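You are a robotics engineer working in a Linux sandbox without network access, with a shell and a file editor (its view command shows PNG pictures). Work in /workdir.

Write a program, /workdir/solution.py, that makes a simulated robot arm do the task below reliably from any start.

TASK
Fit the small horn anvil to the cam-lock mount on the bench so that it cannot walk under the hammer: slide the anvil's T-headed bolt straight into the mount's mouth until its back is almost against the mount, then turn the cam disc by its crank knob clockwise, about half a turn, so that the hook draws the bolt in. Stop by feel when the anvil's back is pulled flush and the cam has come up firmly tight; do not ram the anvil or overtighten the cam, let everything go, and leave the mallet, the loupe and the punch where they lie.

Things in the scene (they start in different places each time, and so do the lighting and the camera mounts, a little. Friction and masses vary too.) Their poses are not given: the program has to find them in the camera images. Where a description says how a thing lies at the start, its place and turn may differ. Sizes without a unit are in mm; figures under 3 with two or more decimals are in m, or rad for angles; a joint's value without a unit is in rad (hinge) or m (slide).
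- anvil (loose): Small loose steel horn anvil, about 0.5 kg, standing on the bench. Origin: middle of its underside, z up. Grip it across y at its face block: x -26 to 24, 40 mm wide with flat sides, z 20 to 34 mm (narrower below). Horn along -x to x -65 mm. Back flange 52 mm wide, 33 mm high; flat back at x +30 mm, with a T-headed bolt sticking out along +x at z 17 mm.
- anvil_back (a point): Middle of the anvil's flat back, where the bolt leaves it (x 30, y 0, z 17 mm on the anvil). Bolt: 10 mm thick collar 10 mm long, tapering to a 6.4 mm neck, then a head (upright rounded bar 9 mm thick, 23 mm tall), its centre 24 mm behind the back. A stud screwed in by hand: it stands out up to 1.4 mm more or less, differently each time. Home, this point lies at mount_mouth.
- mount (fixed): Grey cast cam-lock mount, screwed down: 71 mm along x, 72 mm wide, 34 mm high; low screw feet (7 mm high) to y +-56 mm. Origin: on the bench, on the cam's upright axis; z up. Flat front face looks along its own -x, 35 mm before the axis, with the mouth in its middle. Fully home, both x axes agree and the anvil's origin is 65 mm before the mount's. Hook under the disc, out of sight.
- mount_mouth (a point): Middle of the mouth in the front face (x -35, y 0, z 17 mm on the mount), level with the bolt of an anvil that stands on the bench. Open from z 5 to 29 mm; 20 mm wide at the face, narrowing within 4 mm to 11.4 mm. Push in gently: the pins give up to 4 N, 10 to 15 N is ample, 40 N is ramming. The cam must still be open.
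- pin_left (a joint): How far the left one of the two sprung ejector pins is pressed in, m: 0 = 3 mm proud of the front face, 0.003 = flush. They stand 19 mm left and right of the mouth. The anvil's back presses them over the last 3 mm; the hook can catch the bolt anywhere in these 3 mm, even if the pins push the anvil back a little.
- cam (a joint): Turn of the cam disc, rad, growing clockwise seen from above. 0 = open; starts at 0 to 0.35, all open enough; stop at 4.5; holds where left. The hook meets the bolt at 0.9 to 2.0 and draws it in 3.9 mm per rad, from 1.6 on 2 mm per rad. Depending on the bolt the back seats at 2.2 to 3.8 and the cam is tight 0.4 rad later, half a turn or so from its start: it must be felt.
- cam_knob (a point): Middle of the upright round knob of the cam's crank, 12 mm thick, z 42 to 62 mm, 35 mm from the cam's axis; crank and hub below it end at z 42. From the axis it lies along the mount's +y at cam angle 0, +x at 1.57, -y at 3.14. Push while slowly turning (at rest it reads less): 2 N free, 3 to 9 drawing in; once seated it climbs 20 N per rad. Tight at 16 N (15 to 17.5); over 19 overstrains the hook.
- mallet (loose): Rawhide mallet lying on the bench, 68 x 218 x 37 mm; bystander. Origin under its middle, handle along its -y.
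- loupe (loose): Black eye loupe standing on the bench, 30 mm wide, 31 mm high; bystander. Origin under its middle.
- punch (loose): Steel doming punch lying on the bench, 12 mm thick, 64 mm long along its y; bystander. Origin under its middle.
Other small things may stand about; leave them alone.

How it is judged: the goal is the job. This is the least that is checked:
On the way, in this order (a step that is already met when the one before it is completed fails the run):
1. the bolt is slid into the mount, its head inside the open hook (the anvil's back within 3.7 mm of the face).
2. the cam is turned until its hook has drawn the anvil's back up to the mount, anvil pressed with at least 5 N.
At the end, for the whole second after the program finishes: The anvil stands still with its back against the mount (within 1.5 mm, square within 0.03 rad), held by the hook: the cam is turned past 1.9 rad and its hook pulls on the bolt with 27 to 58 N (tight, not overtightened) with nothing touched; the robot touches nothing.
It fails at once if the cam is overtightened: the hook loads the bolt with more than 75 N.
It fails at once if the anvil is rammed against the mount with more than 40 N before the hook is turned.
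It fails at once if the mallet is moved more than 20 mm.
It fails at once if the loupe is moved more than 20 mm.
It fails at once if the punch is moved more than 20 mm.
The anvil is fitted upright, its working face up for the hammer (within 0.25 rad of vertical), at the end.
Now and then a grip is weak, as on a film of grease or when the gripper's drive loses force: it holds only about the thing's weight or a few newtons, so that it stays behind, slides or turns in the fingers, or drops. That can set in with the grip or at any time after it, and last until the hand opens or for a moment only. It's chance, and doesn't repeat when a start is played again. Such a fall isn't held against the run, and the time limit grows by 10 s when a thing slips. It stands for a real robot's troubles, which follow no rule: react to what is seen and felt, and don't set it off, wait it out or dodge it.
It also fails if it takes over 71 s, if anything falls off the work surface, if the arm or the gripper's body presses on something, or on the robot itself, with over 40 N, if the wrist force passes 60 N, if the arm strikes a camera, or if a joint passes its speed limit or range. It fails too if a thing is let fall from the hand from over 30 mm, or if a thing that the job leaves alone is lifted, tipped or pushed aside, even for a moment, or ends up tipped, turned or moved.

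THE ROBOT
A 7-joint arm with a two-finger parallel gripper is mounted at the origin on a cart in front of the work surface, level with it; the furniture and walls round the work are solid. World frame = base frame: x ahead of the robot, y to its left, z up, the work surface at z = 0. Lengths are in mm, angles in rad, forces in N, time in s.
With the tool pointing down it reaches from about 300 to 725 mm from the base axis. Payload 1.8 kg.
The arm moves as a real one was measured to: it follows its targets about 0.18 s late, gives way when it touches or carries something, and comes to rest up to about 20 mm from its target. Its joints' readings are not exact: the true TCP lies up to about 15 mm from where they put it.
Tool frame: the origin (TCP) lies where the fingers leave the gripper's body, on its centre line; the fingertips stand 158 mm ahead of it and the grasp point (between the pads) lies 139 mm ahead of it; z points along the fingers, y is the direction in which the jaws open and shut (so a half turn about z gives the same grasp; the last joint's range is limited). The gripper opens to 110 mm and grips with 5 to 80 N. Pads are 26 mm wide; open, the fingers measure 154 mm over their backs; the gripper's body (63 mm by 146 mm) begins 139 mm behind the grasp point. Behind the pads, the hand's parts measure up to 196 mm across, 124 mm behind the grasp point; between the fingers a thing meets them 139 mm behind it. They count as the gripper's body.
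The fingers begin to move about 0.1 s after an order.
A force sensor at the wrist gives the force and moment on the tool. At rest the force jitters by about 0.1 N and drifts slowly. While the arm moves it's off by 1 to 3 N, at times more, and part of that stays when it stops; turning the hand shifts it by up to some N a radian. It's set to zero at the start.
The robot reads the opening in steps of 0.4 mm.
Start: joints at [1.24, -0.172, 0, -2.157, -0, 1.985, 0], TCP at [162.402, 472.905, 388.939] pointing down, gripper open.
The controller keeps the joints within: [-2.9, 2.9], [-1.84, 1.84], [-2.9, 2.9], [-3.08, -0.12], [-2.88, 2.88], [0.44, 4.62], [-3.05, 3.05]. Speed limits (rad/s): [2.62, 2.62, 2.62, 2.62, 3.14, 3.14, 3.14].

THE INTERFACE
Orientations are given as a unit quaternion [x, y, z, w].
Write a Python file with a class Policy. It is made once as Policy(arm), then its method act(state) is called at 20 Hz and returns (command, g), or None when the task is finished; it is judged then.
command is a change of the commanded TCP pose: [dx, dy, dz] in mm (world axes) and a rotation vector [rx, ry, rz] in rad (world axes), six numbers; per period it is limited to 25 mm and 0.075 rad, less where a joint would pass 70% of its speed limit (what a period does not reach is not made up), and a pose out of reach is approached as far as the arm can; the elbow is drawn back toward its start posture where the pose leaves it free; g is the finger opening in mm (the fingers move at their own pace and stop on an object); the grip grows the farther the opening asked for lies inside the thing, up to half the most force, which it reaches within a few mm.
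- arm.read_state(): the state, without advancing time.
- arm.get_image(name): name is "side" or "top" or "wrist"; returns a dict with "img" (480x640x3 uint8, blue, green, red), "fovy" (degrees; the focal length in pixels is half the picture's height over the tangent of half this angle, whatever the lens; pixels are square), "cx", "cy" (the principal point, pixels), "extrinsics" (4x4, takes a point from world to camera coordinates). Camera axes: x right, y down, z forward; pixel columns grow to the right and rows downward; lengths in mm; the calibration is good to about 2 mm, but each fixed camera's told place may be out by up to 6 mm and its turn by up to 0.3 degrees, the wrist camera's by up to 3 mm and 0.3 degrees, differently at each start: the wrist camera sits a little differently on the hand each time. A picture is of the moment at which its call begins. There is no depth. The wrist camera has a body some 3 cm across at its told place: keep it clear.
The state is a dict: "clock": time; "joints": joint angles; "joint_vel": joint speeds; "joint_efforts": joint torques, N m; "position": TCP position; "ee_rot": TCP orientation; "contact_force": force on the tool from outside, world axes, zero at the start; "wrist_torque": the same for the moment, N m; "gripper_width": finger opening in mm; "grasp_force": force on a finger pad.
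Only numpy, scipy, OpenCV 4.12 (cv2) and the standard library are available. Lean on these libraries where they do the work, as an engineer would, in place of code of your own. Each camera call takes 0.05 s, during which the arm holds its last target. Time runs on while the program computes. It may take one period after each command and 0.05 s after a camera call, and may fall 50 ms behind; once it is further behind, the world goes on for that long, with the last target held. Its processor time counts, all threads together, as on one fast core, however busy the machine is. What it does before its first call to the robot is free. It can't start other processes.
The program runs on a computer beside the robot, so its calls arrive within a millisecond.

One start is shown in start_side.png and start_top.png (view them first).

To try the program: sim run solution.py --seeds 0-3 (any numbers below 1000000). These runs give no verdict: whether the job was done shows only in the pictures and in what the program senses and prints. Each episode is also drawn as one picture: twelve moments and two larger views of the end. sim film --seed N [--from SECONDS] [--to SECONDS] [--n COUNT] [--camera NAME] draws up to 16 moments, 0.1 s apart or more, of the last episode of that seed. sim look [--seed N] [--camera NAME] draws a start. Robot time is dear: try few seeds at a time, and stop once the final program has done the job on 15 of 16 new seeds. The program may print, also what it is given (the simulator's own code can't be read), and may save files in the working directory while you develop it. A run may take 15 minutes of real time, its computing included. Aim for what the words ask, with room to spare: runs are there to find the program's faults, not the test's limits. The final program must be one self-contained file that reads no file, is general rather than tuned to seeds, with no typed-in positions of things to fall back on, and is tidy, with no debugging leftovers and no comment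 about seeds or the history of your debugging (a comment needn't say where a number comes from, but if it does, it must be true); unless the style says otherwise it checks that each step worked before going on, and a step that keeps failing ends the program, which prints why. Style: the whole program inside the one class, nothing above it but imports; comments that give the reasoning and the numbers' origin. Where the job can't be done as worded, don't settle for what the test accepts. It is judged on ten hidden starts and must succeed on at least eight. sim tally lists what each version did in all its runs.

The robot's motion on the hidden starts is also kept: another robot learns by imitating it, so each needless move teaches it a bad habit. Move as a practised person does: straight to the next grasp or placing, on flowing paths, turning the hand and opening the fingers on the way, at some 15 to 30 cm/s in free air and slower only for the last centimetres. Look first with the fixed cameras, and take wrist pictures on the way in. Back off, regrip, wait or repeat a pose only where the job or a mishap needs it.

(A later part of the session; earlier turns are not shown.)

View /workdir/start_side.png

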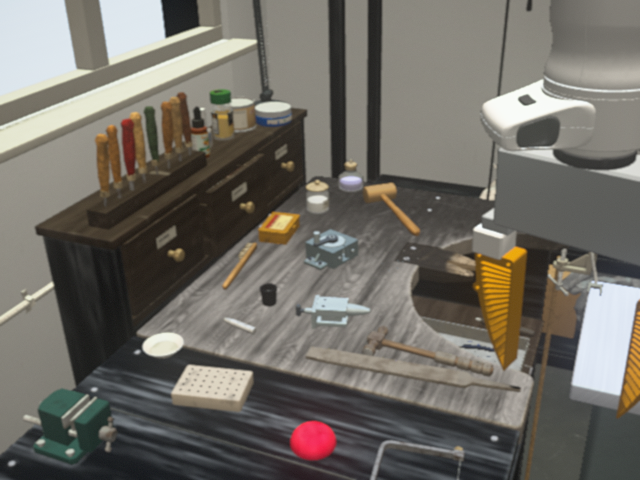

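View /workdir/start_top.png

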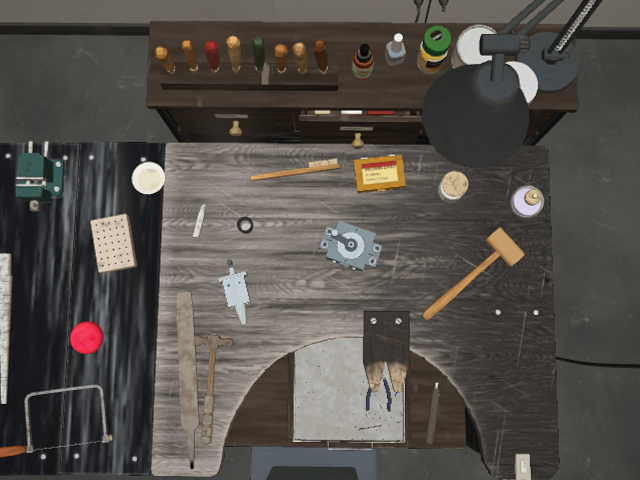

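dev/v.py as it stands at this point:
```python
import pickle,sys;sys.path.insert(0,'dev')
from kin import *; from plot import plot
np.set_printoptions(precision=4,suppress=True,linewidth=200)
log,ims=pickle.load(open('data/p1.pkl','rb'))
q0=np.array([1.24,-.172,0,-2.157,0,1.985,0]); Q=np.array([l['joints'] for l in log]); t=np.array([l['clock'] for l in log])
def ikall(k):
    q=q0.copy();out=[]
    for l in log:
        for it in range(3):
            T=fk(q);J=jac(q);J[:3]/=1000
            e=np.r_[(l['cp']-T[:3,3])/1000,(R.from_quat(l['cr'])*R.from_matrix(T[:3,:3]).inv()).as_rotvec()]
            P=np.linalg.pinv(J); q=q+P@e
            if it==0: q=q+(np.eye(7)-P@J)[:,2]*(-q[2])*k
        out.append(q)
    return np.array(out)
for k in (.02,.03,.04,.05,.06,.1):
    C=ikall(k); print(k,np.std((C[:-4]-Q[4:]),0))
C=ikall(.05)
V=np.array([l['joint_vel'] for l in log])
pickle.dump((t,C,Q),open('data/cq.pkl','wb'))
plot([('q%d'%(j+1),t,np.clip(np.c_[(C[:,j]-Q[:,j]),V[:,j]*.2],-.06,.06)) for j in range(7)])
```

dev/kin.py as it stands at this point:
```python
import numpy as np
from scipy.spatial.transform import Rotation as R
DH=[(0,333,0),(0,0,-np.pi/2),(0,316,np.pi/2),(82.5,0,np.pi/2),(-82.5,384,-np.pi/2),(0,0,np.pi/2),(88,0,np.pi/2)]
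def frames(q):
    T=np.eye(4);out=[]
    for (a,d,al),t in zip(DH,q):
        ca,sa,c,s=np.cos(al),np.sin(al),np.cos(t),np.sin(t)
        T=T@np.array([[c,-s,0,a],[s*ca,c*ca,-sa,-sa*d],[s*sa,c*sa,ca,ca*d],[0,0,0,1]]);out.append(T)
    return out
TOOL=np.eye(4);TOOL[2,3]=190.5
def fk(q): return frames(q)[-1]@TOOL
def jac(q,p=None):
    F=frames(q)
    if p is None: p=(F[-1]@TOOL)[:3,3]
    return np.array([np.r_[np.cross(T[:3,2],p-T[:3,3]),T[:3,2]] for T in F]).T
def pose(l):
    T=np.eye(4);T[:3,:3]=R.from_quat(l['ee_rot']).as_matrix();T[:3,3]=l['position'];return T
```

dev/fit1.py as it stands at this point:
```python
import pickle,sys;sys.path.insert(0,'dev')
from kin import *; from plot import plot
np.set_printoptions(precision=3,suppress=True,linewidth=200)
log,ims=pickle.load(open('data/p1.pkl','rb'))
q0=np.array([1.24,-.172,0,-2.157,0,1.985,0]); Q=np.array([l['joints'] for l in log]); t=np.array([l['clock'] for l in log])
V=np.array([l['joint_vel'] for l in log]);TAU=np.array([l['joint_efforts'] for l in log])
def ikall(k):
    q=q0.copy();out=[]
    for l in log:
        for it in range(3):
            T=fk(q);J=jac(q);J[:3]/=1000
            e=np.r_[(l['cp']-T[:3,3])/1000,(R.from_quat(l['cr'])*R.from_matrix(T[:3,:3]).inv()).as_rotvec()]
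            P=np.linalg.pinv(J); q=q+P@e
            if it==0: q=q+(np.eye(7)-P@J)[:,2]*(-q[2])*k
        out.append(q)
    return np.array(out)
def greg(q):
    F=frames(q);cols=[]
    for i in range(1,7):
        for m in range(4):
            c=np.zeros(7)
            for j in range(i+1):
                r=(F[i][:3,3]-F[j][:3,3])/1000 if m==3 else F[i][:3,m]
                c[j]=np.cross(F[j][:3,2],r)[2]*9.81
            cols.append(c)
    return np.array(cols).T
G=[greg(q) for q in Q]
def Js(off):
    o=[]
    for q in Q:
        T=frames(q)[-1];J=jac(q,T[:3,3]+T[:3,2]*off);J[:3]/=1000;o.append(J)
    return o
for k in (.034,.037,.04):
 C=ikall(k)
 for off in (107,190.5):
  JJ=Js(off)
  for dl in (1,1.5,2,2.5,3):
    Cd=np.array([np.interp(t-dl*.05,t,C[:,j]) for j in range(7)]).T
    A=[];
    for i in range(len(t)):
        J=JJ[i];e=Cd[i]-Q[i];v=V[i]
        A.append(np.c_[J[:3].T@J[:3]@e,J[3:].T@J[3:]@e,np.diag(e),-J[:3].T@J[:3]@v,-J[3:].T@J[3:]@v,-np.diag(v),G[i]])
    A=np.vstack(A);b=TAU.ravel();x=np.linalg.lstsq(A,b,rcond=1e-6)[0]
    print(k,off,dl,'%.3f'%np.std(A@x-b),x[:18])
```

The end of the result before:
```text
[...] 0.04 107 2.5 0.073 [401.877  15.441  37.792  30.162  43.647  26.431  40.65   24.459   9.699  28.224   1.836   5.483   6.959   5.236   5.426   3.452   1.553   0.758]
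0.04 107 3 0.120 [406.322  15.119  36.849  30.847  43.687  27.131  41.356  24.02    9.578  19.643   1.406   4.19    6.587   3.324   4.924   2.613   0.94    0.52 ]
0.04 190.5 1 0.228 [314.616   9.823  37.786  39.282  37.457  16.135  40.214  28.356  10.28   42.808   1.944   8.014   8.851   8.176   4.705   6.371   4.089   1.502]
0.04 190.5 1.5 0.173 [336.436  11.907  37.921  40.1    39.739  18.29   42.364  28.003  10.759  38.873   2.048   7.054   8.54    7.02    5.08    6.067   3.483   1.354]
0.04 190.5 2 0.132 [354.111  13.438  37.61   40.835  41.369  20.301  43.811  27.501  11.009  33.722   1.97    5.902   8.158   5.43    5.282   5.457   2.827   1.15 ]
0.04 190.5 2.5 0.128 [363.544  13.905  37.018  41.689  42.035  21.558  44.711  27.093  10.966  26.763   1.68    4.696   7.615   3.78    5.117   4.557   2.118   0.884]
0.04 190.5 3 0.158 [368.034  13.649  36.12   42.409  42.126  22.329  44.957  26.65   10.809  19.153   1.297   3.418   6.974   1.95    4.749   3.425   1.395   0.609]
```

```bash
cd /workdir; python3 - <<'E'
s=open('dev/fit1.py').read()
s=s[:s.index('for k in (.034')]
s+='''
JJ=Js(107)
Kq=np.array([40,30,50,25,35,25,10.]);Dq=np.array([4,6,5,5,3,2,1.]);Kx=np.diag([400]*3+[15]*3);Dx=np.diag([37]*3+[2]*3)
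best=None
for k in (.04,.042,.043,.044,.046):
  C=ikall(k)
  for dl in (1.8,2,2.1,2.2,2.3):
    Cd=np.array([np.interp(t-dl*.05,t,C[:,j]) for j in range(7)]).T
    S=np.array([(J.T@Kx@J+np.diag(Kq))@(c-q)-(J.T@Dx@J+np.diag(Dq))@v for J,c,q,v in zip(JJ,Cd,Q,V)])
    A=np.vstack(G);b=(TAU-S).ravel();x=np.linalg.lstsq(A,b,rcond=1e-6)[0];r=np.std(A@x-b)
    if best is None or r<best[0]: best=(r,k,dl,S)
print(best[:3]);S=best[3]
plot([('q%d'%(j+1),t,np.clip(np.c_[S[:,j],np.clip(V[:,j]*10,-.5,.5)],-3,3)) for j in range(7)])
for j in range(7):
    m=(abs(V[:,j])>.012)&((t<22.6)|(t>26.4)); a=np.gradient(V[:,j],t)
    A=np.c_[np.sign(V[m,j]),np.ones(m.sum()),V[m,j],a[m]];x=np.linalg.lstsq(A,S[m,j],rcond=None)[0];print(j+1,x,np.std(A@x-S[m,j]),m.sum())
'''
open('dev/fit2.py','w').write(s)
E
python3 dev/fit2.py
```

View /workdir/m.png

```text
(np.float64(0.10540190508424983), 0.04, 2.3)
1 [ 0.754 -0.143  0.235  1.549] 0.23540055832882445 213
2 [ 1.11  -2.323  0.695  1.569] 0.26510798335367103 262
3 [0.667 0.112 0.579 2.216] 0.32156189650523387 249
4 [0.94  1.036 0.17  0.295] 0.2707538829009515 244
5 [0.644 0.075 0.448 0.151] 0.03085581209713183 75
6 [ 0.778 -0.006 -0.058 -0.024] 0.03418035684374571 196
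7 [ 0.44   0.048 -0.121  0.043] 0.013042418835912105 137
```

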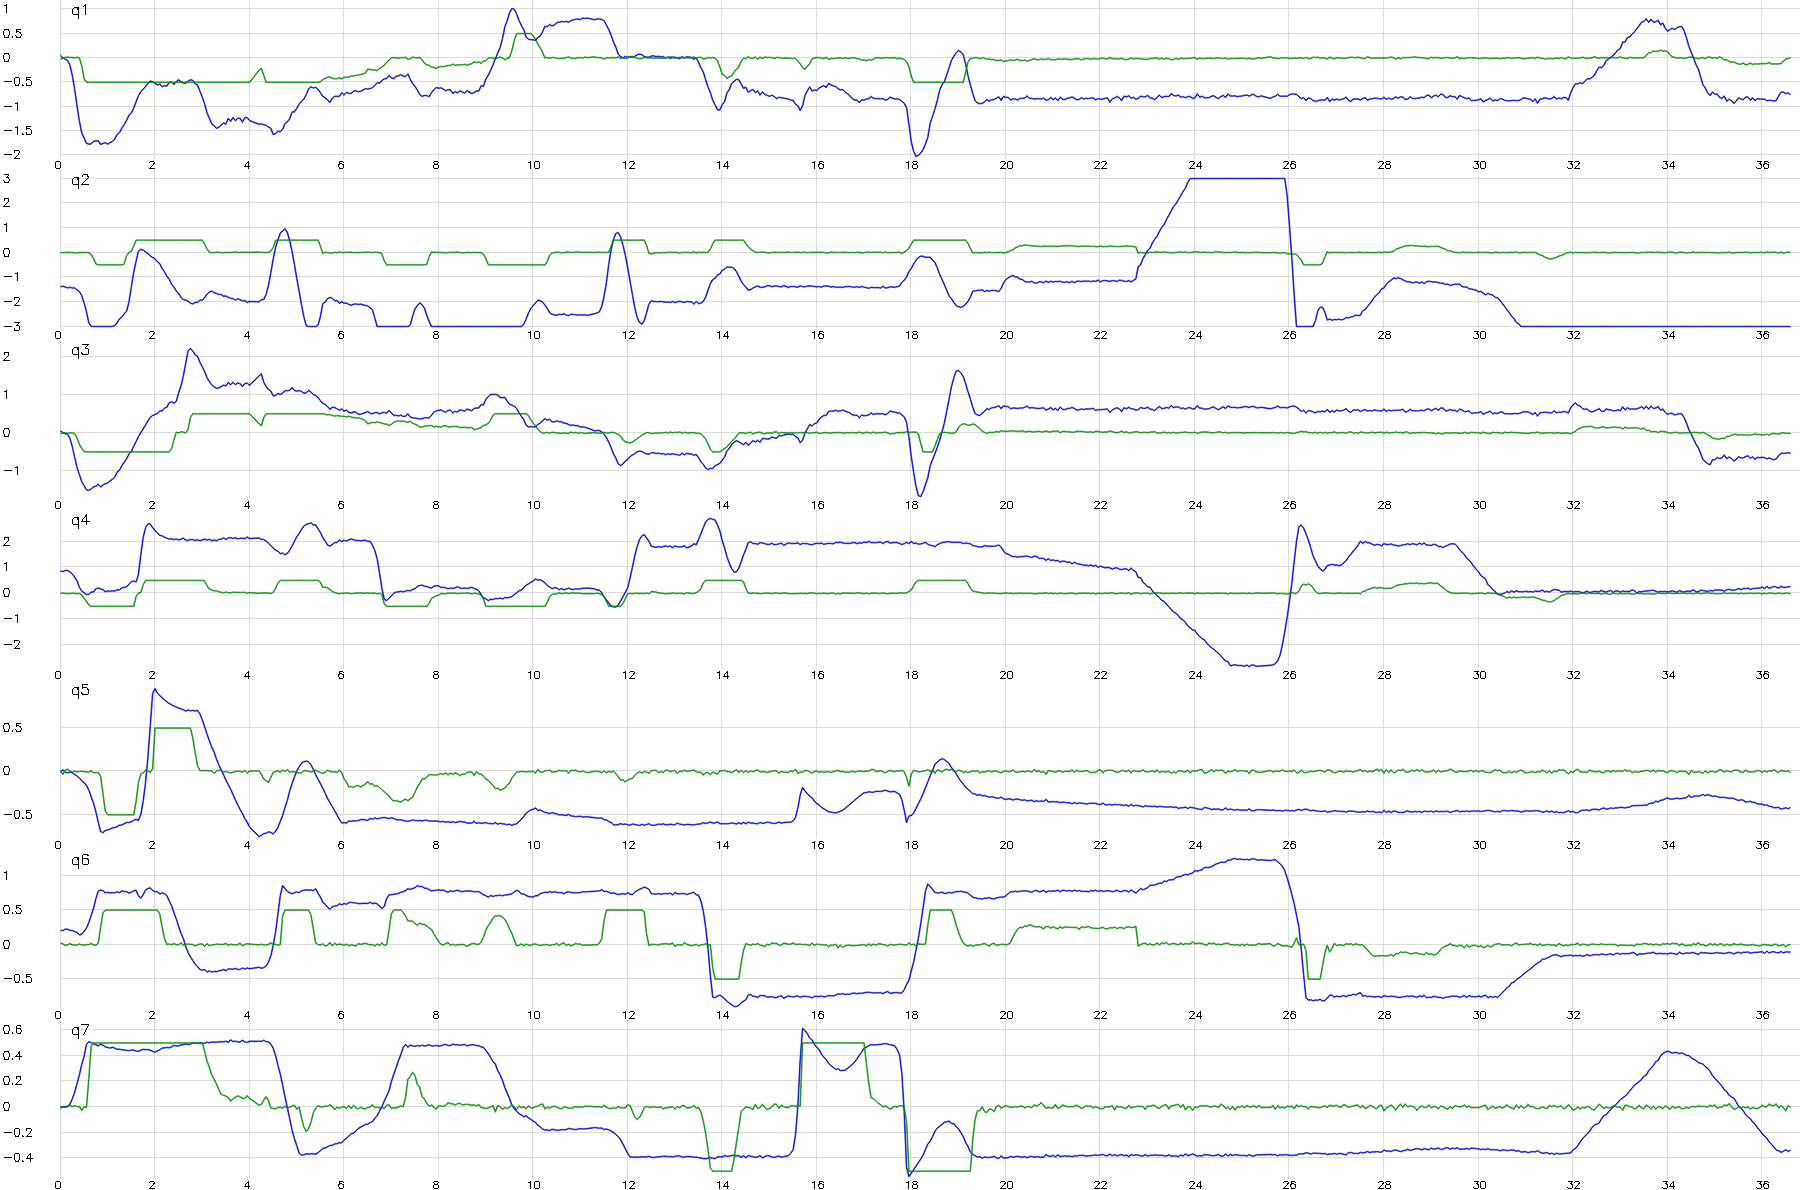

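```bash
cd /workdir; mkdir -p tops; for s in $(seq 0 35); do f=$(sim look --seed $s --camera top | awk '{print $2}'); cp $f tops/$s.png; done; python3 -c "
import cv2,numpy as np
im=[cv2.imread(f'tops/{i}.png')[130:380,140:540] for i in range(6,36)]
cv2.imwrite('m.png',np.vstack([np.hstack(im[i:i+5]) for i in range(0,30,5)]))
"
cat > dev/v.py <<'E'
import pickle,cv2,numpy as np
log,ims=pickle.load(open('data/p1.pkl','rb'))
D={(t,n):im for t,n,st,im in ims}
def crop(k,x,y,w,h,s): return cv2.resize(D[k,'wrist']['img'][y:y+h,x:x+w],None,fx=s,fy=s,interpolation=cv2.INTER_CUBIC)
a=crop('a70',200,110,240,240,4);b=crop('m60',190,0,240,240,4);c=crop('touch',0,0,240,240,4)[:600];d=crop('m60',180,240,240,150,4)
cv2.imwrite('m2.png',np.vstack([np.hstack([a,b]),np.hstack([c,d])]))
E
python3 dev/v.py
```

View /workdir/m.png

View /workdir/m2.png

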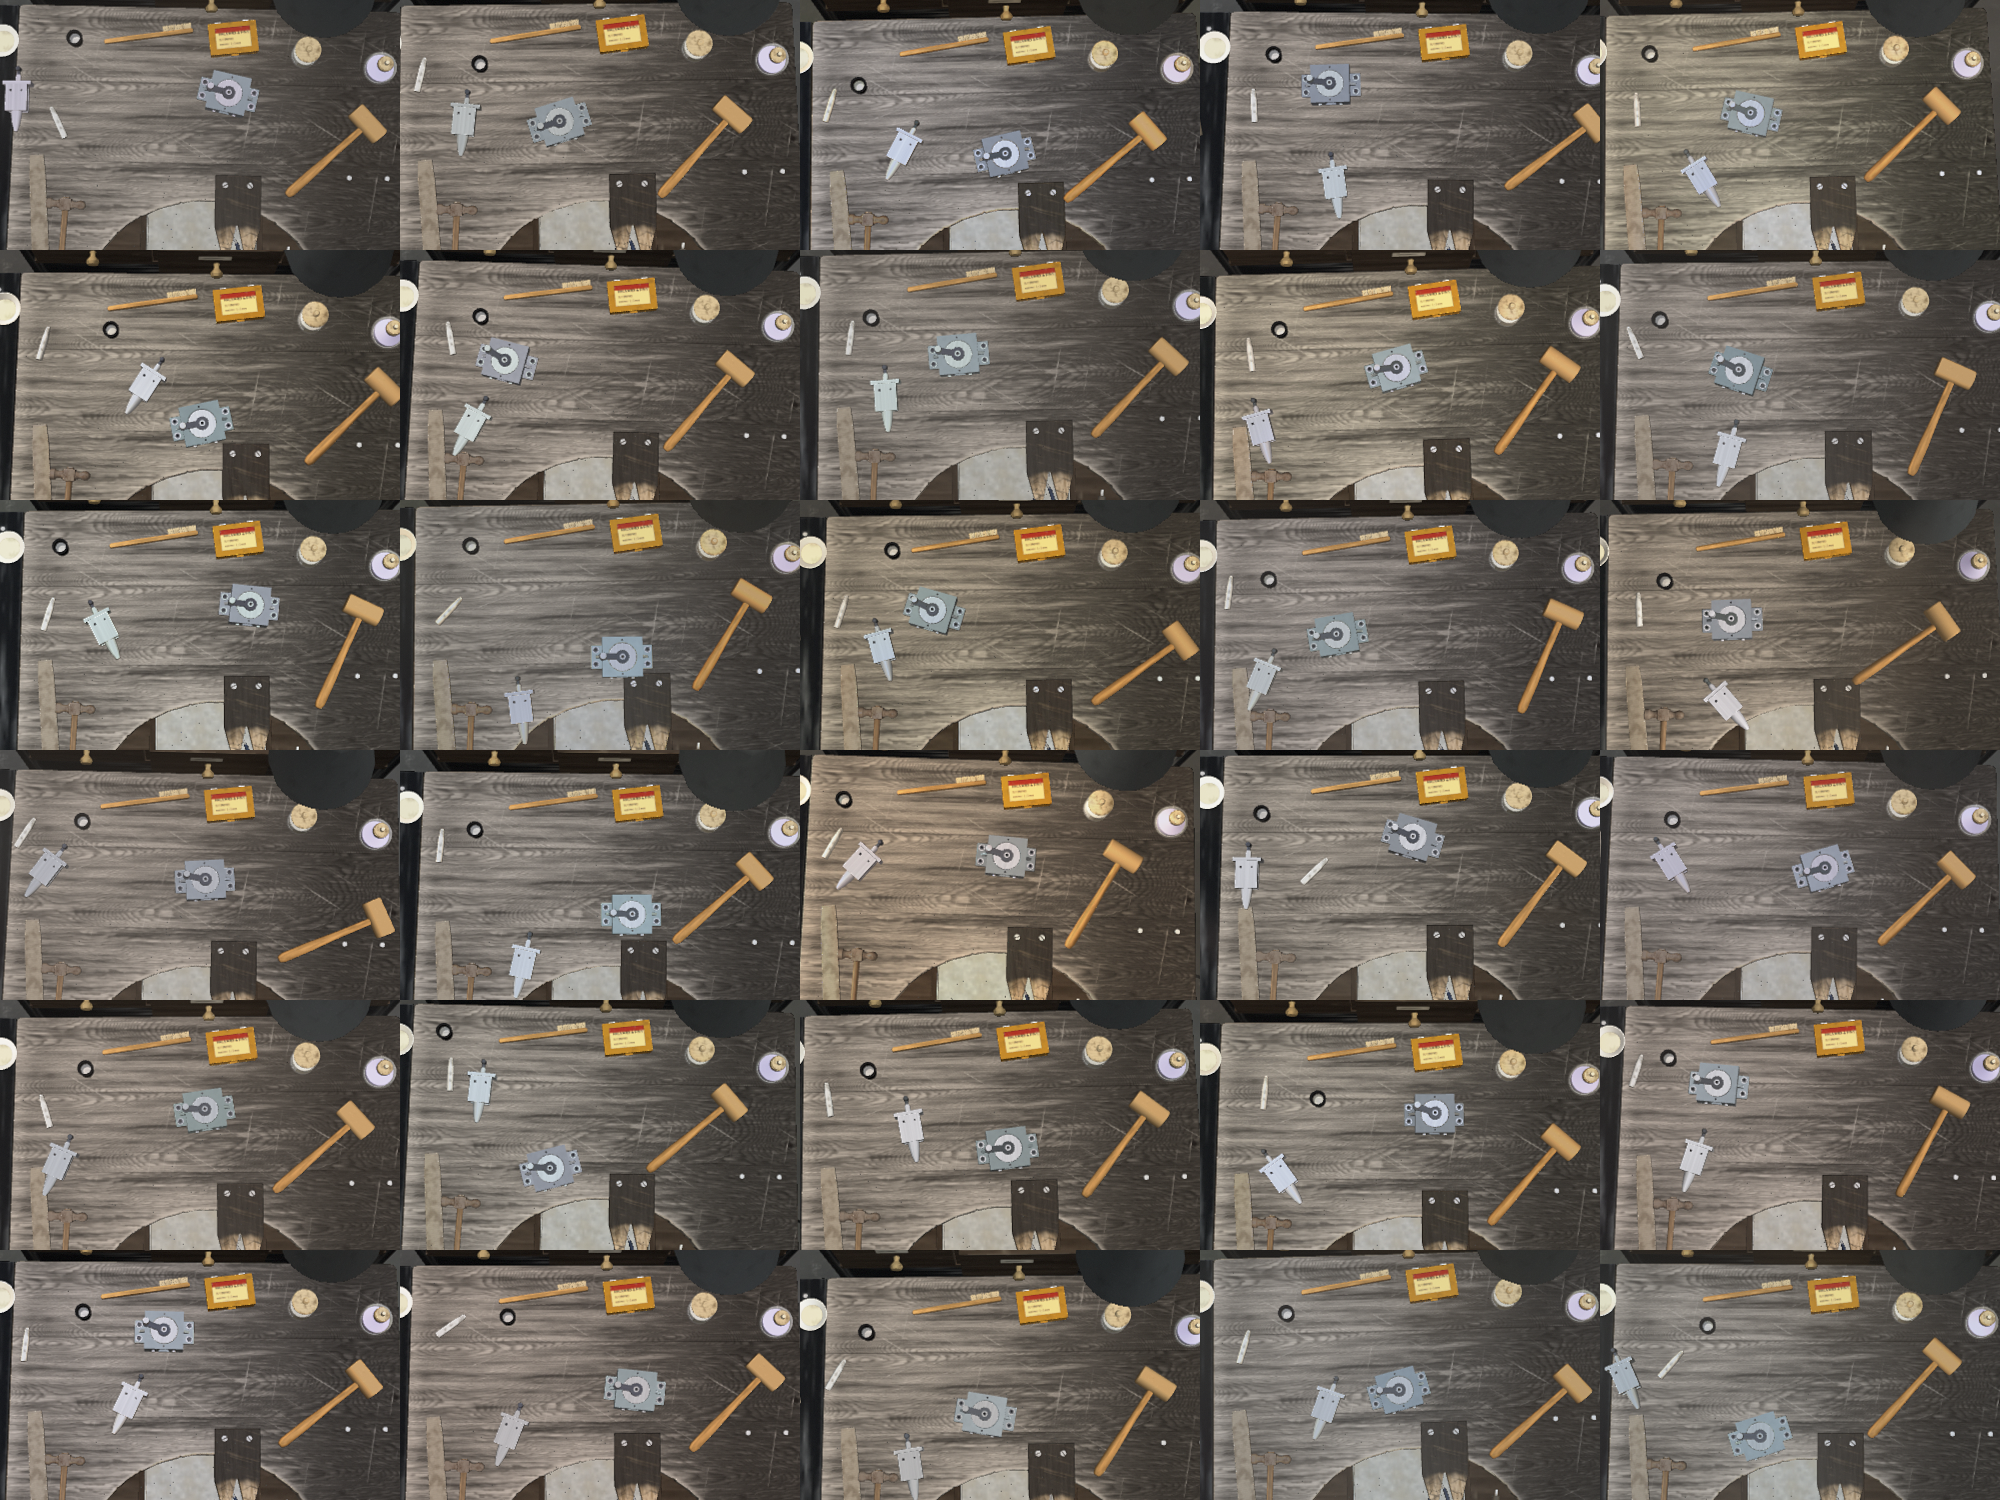

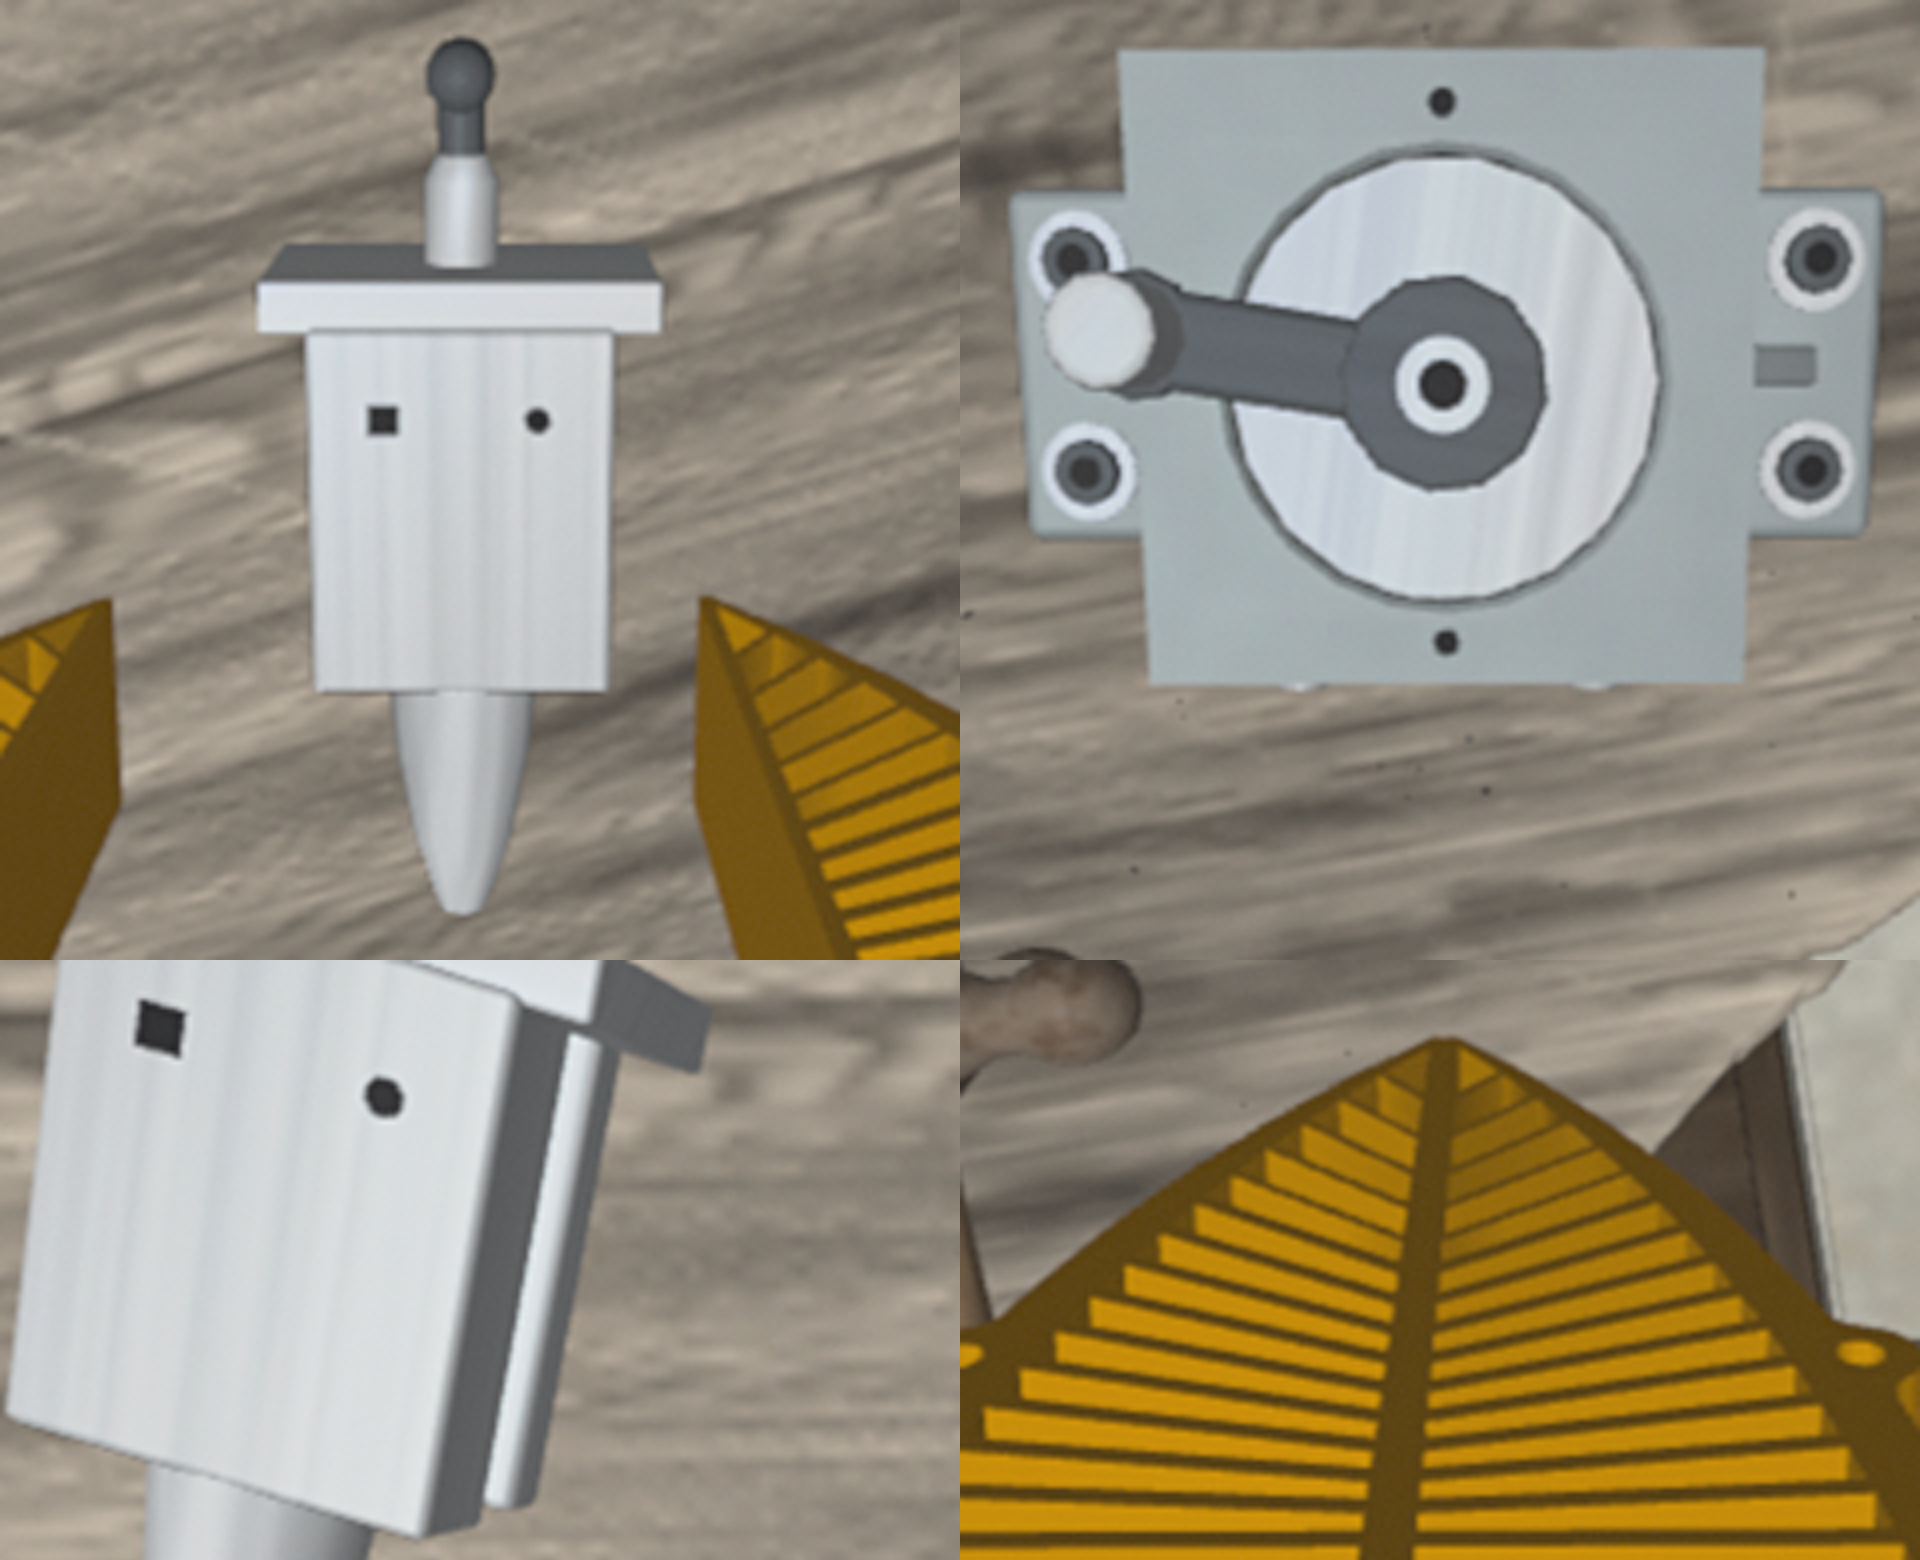

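```bash
cd /workdir; cat > dev/armsim.py <<'E'
"""Own offline model of the arm, fitted to the logged run."""
from kin import *
MS=[4.97,.647,3.229,3.588,1.226,1.667,1.9]
CM=np.array([(.0039,.0021,-.048),(-.003,-.029,.003),(.0275,.039,-.0665),(-.053,.104,.0275),(-.012,.041,-.038),(.06,-.014,-.0105),(0,0,.14)])
IN=[.02,.015,.025,.025,.025,.004,.008]
Kq=np.array([40,30,50,25,35,25,10.]);Dq=np.array([4,6,5,5,3,2,1.]);Kx=np.diag([400]*3+[15]*3);Dx=np.diag([37]*3+[2]*3)
Q0=np.array([1.24,-.172,0,-2.157,0,1.985,0])
def JJ(F,p,n=7):
    z=F[:,:3,2];J=np.vstack([np.cross(z,p-F[:,:3,3]).T/1000,z.T]);J[:,n:]=0;return J
class Sim:
    def __init__(s,f=(.75,1.1,.62,.94,.63,.77,.44),w=(2.1,3.5),arm=.1,delay=.09,visc=.1):
        s.q=Q0.copy();s.q[1]=-.1623;s.v=np.zeros(7);s.qc=Q0.copy();s.t=0;s.hist=[(-1,Q0.copy()),(0,Q0.copy())]
        s.f=np.array(f);s.w=w;s.arm=arm;s.delay=delay;s.T=fk(Q0);s.fr=np.zeros(7);s.ext=None;s.W=np.zeros(6);s.visc=visc
    def command(s,d):
        d=np.array(d,float);k=min(1,25/(np.linalg.norm(d[:3])+1e-9),.075/(np.linalg.norm(d[3:])+1e-9));d=d*k
        s.T=s.T.copy();s.T[:3,3]+=d[:3];s.T[:3,:3]=R.from_rotvec(d[3:]).as_matrix()@s.T[:3,:3];q=s.qc
        for it in range(3):
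            T=fk(q);J=jac(q);J[:3]/=1000
            e=np.r_[(s.T[:3,3]-T[:3,3])/1000,R.from_matrix(s.T[:3,:3]@T[:3,:3].T).as_rotvec()]
            P=np.linalg.pinv(J); q=q+P@e
            if it==0: q=q+(np.eye(7)-P@J)[:,2]*(-q[2])*.04
        s.hist.append((s.t+1e-6,s.qc));s.qc=q;s.hist.append((s.t+.05,q));s.hist=s.hist[-20:];s.advance()
    def advance(s):
        F=np.array(frames(s.q));M=np.eye(7)*s.arm
        for i in range(7):
            J=JJ(F,F[i,:3,3]+F[i,:3,:3]@CM[i]*1000,i+1);M+=MS[i]*J[:3].T@J[:3]+IN[i]*J[3:].T@J[3:]
        Jf=JJ(F,F[6,:3,3]+F[6,:3,2]*107);tip=F[6,:3,3]+F[6,:3,2]*348.5;Jt=JJ(F,tip);q0=s.q.copy()
        K=Jf.T@Kx@Jf+np.diag(Kq);D=Jf.T@Dx@Jf+np.diag(Dq+s.visc)
        g=-s.w[0]*Jf[2]-s.w[1]*JJ(F,F[3,:3,3],3)[2]
        dt=.005;A=np.linalg.inv(M+dt*D);ht=[h[0] for h in s.hist];hq=np.array([h[1] for h in s.hist])
        for k in range(10):
            qc=np.array([np.interp(s.t-s.delay,ht,hq[:,j]) for j in range(7)])
            if s.ext: s.W=s.ext(tip+Jt[:3]@(s.q-q0)*1000,Jt[:3]@s.v*1000,F[6,:3,:3],dt)
            v=s.v+dt*A@(K@(qc-s.q)-D@s.v+g+Jt.T@s.W+s.fr)
            for it in range(4):
                for j in range(7):
                    n=min(max(s.fr[j]-v[j]/(dt*A[j,j]),-s.f[j]),s.f[j]);v=v+dt*A[:,j]*(n-s.fr[j]);s.fr[j]=n
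            s.v=v;s.q=s.q+dt*v;s.t+=dt
    def state(s):
        T=fk(s.q)
        return dict(clock=round(s.t,3),joints=s.q.copy(),joint_vel=s.v+np.random.randn(7)*.0015,position=T[:3,3],ee_rot=R.from_matrix(T[:3,:3]).as_quat(),contact_force=s.W[:3]+np.random.randn(3)*.15,wrist_torque=np.zeros(3),gripper_width=110,grasp_force=0)
if __name__=='__main__':
    import pickle
    np.set_printoptions(precision=2,suppress=True)
    log,ims=pickle.load(open('data/p1.pkl','rb'))
    def run(**kw):
        s=Sim(**kw);p=s.T[:3,3].copy();r=R.from_matrix(s.T[:3,:3]);E=[]
        for l in log[:430]:
            while s.t<l['clock']-.01: s.advance()
            st=s.state();E.append(np.r_[st['position']-l['position'],1000*(R.from_quat(st['ee_rot'])*R.from_quat(l['ee_rot']).inv()).as_rotvec()])
            rr=R.from_quat(l['cr']);s.command(np.r_[l['cp']-p,(rr*r.inv()).as_rotvec()]);p=l['cp'];r=rr
        return np.array(E)
    for kw in ({},dict(delay=.07),dict(delay=.05),dict(delay=.07,arm=.03),dict(delay=.07,w=(2.3,3.)),dict(delay=.07,w=(1.9,4.5))):
        E=run(**kw);print(kw,np.sqrt((E**2).mean(0)),E.mean(0))
E
python3 dev/armsim.py
```

```text
{} [ 3.04  1.22  2.99  1.67  1.97 13.02] [-2.3   0.3   2.8   0.58  1.24 -0.32]
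{'delay': 0.07} [2.09 0.5  2.74 1.62 1.95 5.68] [-1.93 -0.17  2.61  0.59  1.25 -1.49]
{'delay': 0.05} [2.04 1.57 2.65 1.61 2.   4.5 ] [-1.57 -0.63  2.41  0.6   1.26 -2.66]
{'delay': 0.07, 'arm': 0.03} [2.13 0.46 2.78 1.65 2.09 5.19] [-1.97 -0.1   2.64  0.82  1.31 -1.75]
{'delay': 0.07, 'w': (2.3, 3.0)} [2.27 0.51 2.51 1.58 2.22 5.68] [-2.13 -0.19  2.38  0.52  1.66 -1.49]
{'delay': 0.07, 'w': (1.9, 4.5)} [1.85 0.48 2.86 1.62 1.82 5.68] [-1.62 -0.14  2.69  0.61  0.94 -1.49]
```

```bash
cd /workdir; cat > dev/fit3.py <<'E'
from armsim import *
import pickle
from scipy.optimize import least_squares
np.set_printoptions(precision=3,suppress=True)
log,ims=pickle.load(open('data/p1.pkl','rb'))
def run(x):
    s=Sim(f=x[:7],w=x[7:9],delay=x[9],arm=x[10],visc=x[11]);p=s.T[:3,3].copy();r=R.from_matrix(s.T[:3,:3]);E=[]
    for l in log[:430]:
        while s.t<l['clock']-.01: s.advance()
        st=s.state();E.append(np.r_[st['position']-l['position'],200*(R.from_quat(st['ee_rot'])*R.from_quat(l['ee_rot']).inv()).as_rotvec()])
        rr=R.from_quat(l['cr']);s.command(np.r_[l['cp']-p,(rr*r.inv()).as_rotvec()]);p=l['cp'];r=rr
    return np.array(E)
r=least_squares(lambda x:run(x).ravel(),[.75,1.1,.62,.94,.63,.77,.44,3,3,.065,.1,.1],diff_step=.02,max_nfev=8)
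print(r.x,np.sqrt((run(r.x)**2).mean(0)))
E
time python3 dev/fit3.py
```

```text
[ 0.738  1.011  0.619  0.971  0.597  0.637  0.433  2.57   7.262  0.067
  0.03  -0.117] [1.55  0.561 1.435 0.288 0.601 0.431]

real	1m5.894s
user	1m6.680s
sys	0m0.105s
```

```bash
cd /workdir; cat > dev/meas.py <<'E'
import pickle,cv2,numpy as np
from scipy.optimize import least_squares
from scipy.ndimage import map_coordinates
np.set_printoptions(precision=3,suppress=True)
log,ims=pickle.load(open('data/p1.pkl','rb'))
D={(t,n):im for t,n,st,im in ims}
def Pm(c):
    F=240/np.tan(np.radians(c['fovy']/2));return np.array([[F,0,c['cx']],[0,F,c['cy']],[0,0,1]])@c['extrinsics'][:3]
def T(p):
    c,s=np.cos(p[3]),np.sin(p[3]);return np.array([[c,-s,0,p[0]],[s,c,0,p[1]],[0,0,1,p[2]],[0,0,0,1]])
def proj(P,p,X):
    h=np.c_[X,np.ones(len(X))]@(P@T(p)).T;return h[:,:2]/h[:,2:]
def seg(a,b,z,st=2):
    a,b=np.array(a,float),np.array(b,float);n=max(2,int(np.linalg.norm(b-a)/st));X=np.linspace(a,b,n);t=(b-a)/np.linalg.norm(b-a)
    return np.c_[X,np.full(n,z),np.tile([t[0],t[1],0],(n,1))]
M=np.vstack([seg((-35,-34),(-35,34),34),seg((36,-34),(36,34),34)]+[seg((a,s*36),(b,s*36),34) for s in(1,-1) for a,b in((-33,-24),(24,34))])
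A=np.vstack([seg((-24,s*20),(22,s*20),33.5) for s in(1,-1)]+[seg((-26,s*11),(-26,s*18),33.5,1) for s in(1,-1)]+[seg((30,s*7),(30,s*24),33) for s in(1,-1)])
def fit(c,E,p):
    P=Pm(c);im=cv2.GaussianBlur(c['img'].astype(np.float32),(0,0),.7)
    for r in (12,8,4,2,2):
        u=proj(P,p,E[:,:3]);t=proj(P,p,E[:,:3]+E[:,3:])-u;t/=np.linalg.norm(t,axis=1)[:,None];n=t[:,::-1]*[1,-1]
        s=np.arange(-r,r+.01,.125);g=u[:,None]+n[:,None]*s[None,:,None];g=g.astype(np.float32)
        v=cv2.remap(im,g[...,0],g[...,1],cv2.INTER_CUBIC);d=np.linalg.norm(v[:,8:]-v[:,:-8],axis=2);k=d.argmax(1);q=u+n*s[k+4][:,None]
        res=least_squares(lambda p:((proj(P,p,E[:,:3])-q)*n).sum(1),p,loss='cauchy',f_scale=max(r/4,.4));p=res.x
    print(p,np.median(abs(res.fun)));return p
def rect(c,p,z,S=8,w=65):
    H=(Pm(c)@T(p))@np.array([[0,-1/S,w],[-1/S,0,w],[0,0,z],[0,0,1]])
    im=cv2.warpPerspective(c['img'],H,(2*w*S,2*w*S),flags=cv2.INTER_CUBIC|cv2.WARP_INVERSE_MAP)
    for v in range(-60,61,10):
        k=int((w-v)*S);o=im.copy();cv2.line(o,(k,0),(k,9999),(0,0,255));cv2.line(o,(0,k),(9999,k),(0,0,255));im=cv2.addWeighted(im,.6,o,.4,0)
    return im
def dots(c,p,z):
    g=cv2.cvtColor(rect0(c,p,z),cv2.COLOR_BGR2GRAY);n,l,st,ce=cv2.connectedComponentsWithStats((g<80).astype(np.uint8))
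    return [np.r_[65-ce[i][::-1]/8,np.sqrt(st[i,4]/np.pi)/8] for i in range(1,n) if 150<st[i,4]<3000 and abs(st[i,2]-st[i,3])<6]
def rect0(c,p,z,S=8,w=65):
    H=(Pm(c)@T(p))@np.array([[0,-1/S,w],[-1/S,0,w],[0,0,z],[0,0,1]])
    return cv2.warpPerspective(c['img'],H,(2*w*S,2*w*S),flags=cv2.INTER_CUBIC|cv2.WARP_INVERSE_MAP)
o=[]
for k in ('m60','m120','m100','m100r','a150'):
    c=D[k,'wrist'];p=fit(c,M,[516,73,0,-.17]);print(k,np.array(dots(c,p,34)))
    if k in('m60','m100'):o.append(rect(c,p,34))
for k in ('a70','a150','a100'):
    c=D[k,'wrist'];p=fit(c,A,[650,62,0,-.31]);print(k,np.array(dots(c,p,34)))
    if k in('a70','a100'):o.append(rect(c,p,34))
cv2.imwrite('m.png',np.vstack([np.hstack(o[:2]),np.hstack(o[2:])]))
E
python3 dev/meas.py
```

View /workdir/m.png

```text
[517.069  67.032   7.106  -0.183] 0.12290235452615497
m60 [[ 30.507  -0.02    1.302]
 [ 13.694 -43.245   1.954]
 [ 13.812  42.475   1.817]
 [ -0.072   0.174   2.498]
 [ -9.917  42.322   1.842]
 [-10.008 -43.182   1.942]
 [-29.945  -0.013   1.254]]
[517.988  65.029  13.786  -0.183] 0.13510046897813954
m120 [[ 29.142   0.558   1.17 ]
 [ 12.346  43.18    1.676]
 [ 12.013 -42.314   1.911]
 [ -0.406   0.757   2.308]
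 [-11.355  43.07    1.753]
 [-11.682 -42.248   1.866]
 [-30.077   0.717   1.128]]
[517.398  65.257   6.775  -0.186] 0.10396987585120408
m100 [[ 30.39   -0.015   1.195]
 [ 18.437 -43.519   2.007]
 [ 18.506  43.253   1.88 ]
 [ -2.118  -0.009   2.4  ]
 [ -5.528 -43.485   2.022]
 [ -5.885  43.759   1.457]]
[518.034  66.149   6.939  -0.185] 0.12898571104168924
m100r [[ 30.342   0.092   1.182]
 [ 27.498  37.597   1.067]
 [ 15.272  38.235   1.921]
 [ 15.124 -48.575   1.844]
 [ -0.72    2.301   2.361]
 [ -8.828 -48.571   1.831]
 [-29.866  -0.135   1.167]
 [-63.549  63.816   1.244]]
[517.089  62.86    4.326  -0.191] 0.11192985006627548
a150 [[ 30.375   0.096   1.172]
 [ 24.335  45.046   2.031]
 [  0.181  44.958   2.073]
 [ -4.783  -0.302   2.294]
 [-29.935   0.024   1.191]]
[648.3    66.064 -25.334  -0.303] 0.3799512722199707
a70 [[ 16.437   0.445   1.968]
 [ 16.237 -22.243   1.43 ]
 [-23.35  -44.576   1.334]
 [-28.099  63.614   0.97 ]]
[651.727  52.819  -1.889  -0.308] 0.14782024087686435
a150 [[ 17.618  10.141   1.688]
 [ 17.467 -10.483   1.172]
 [-15.91  -63.489   1.569]]
[652.121  54.552   0.646  -0.308] 0.12996596957784085
a100 [[ 17.592  10.182   1.804]
 [ 17.562 -10.333   1.271]]
```

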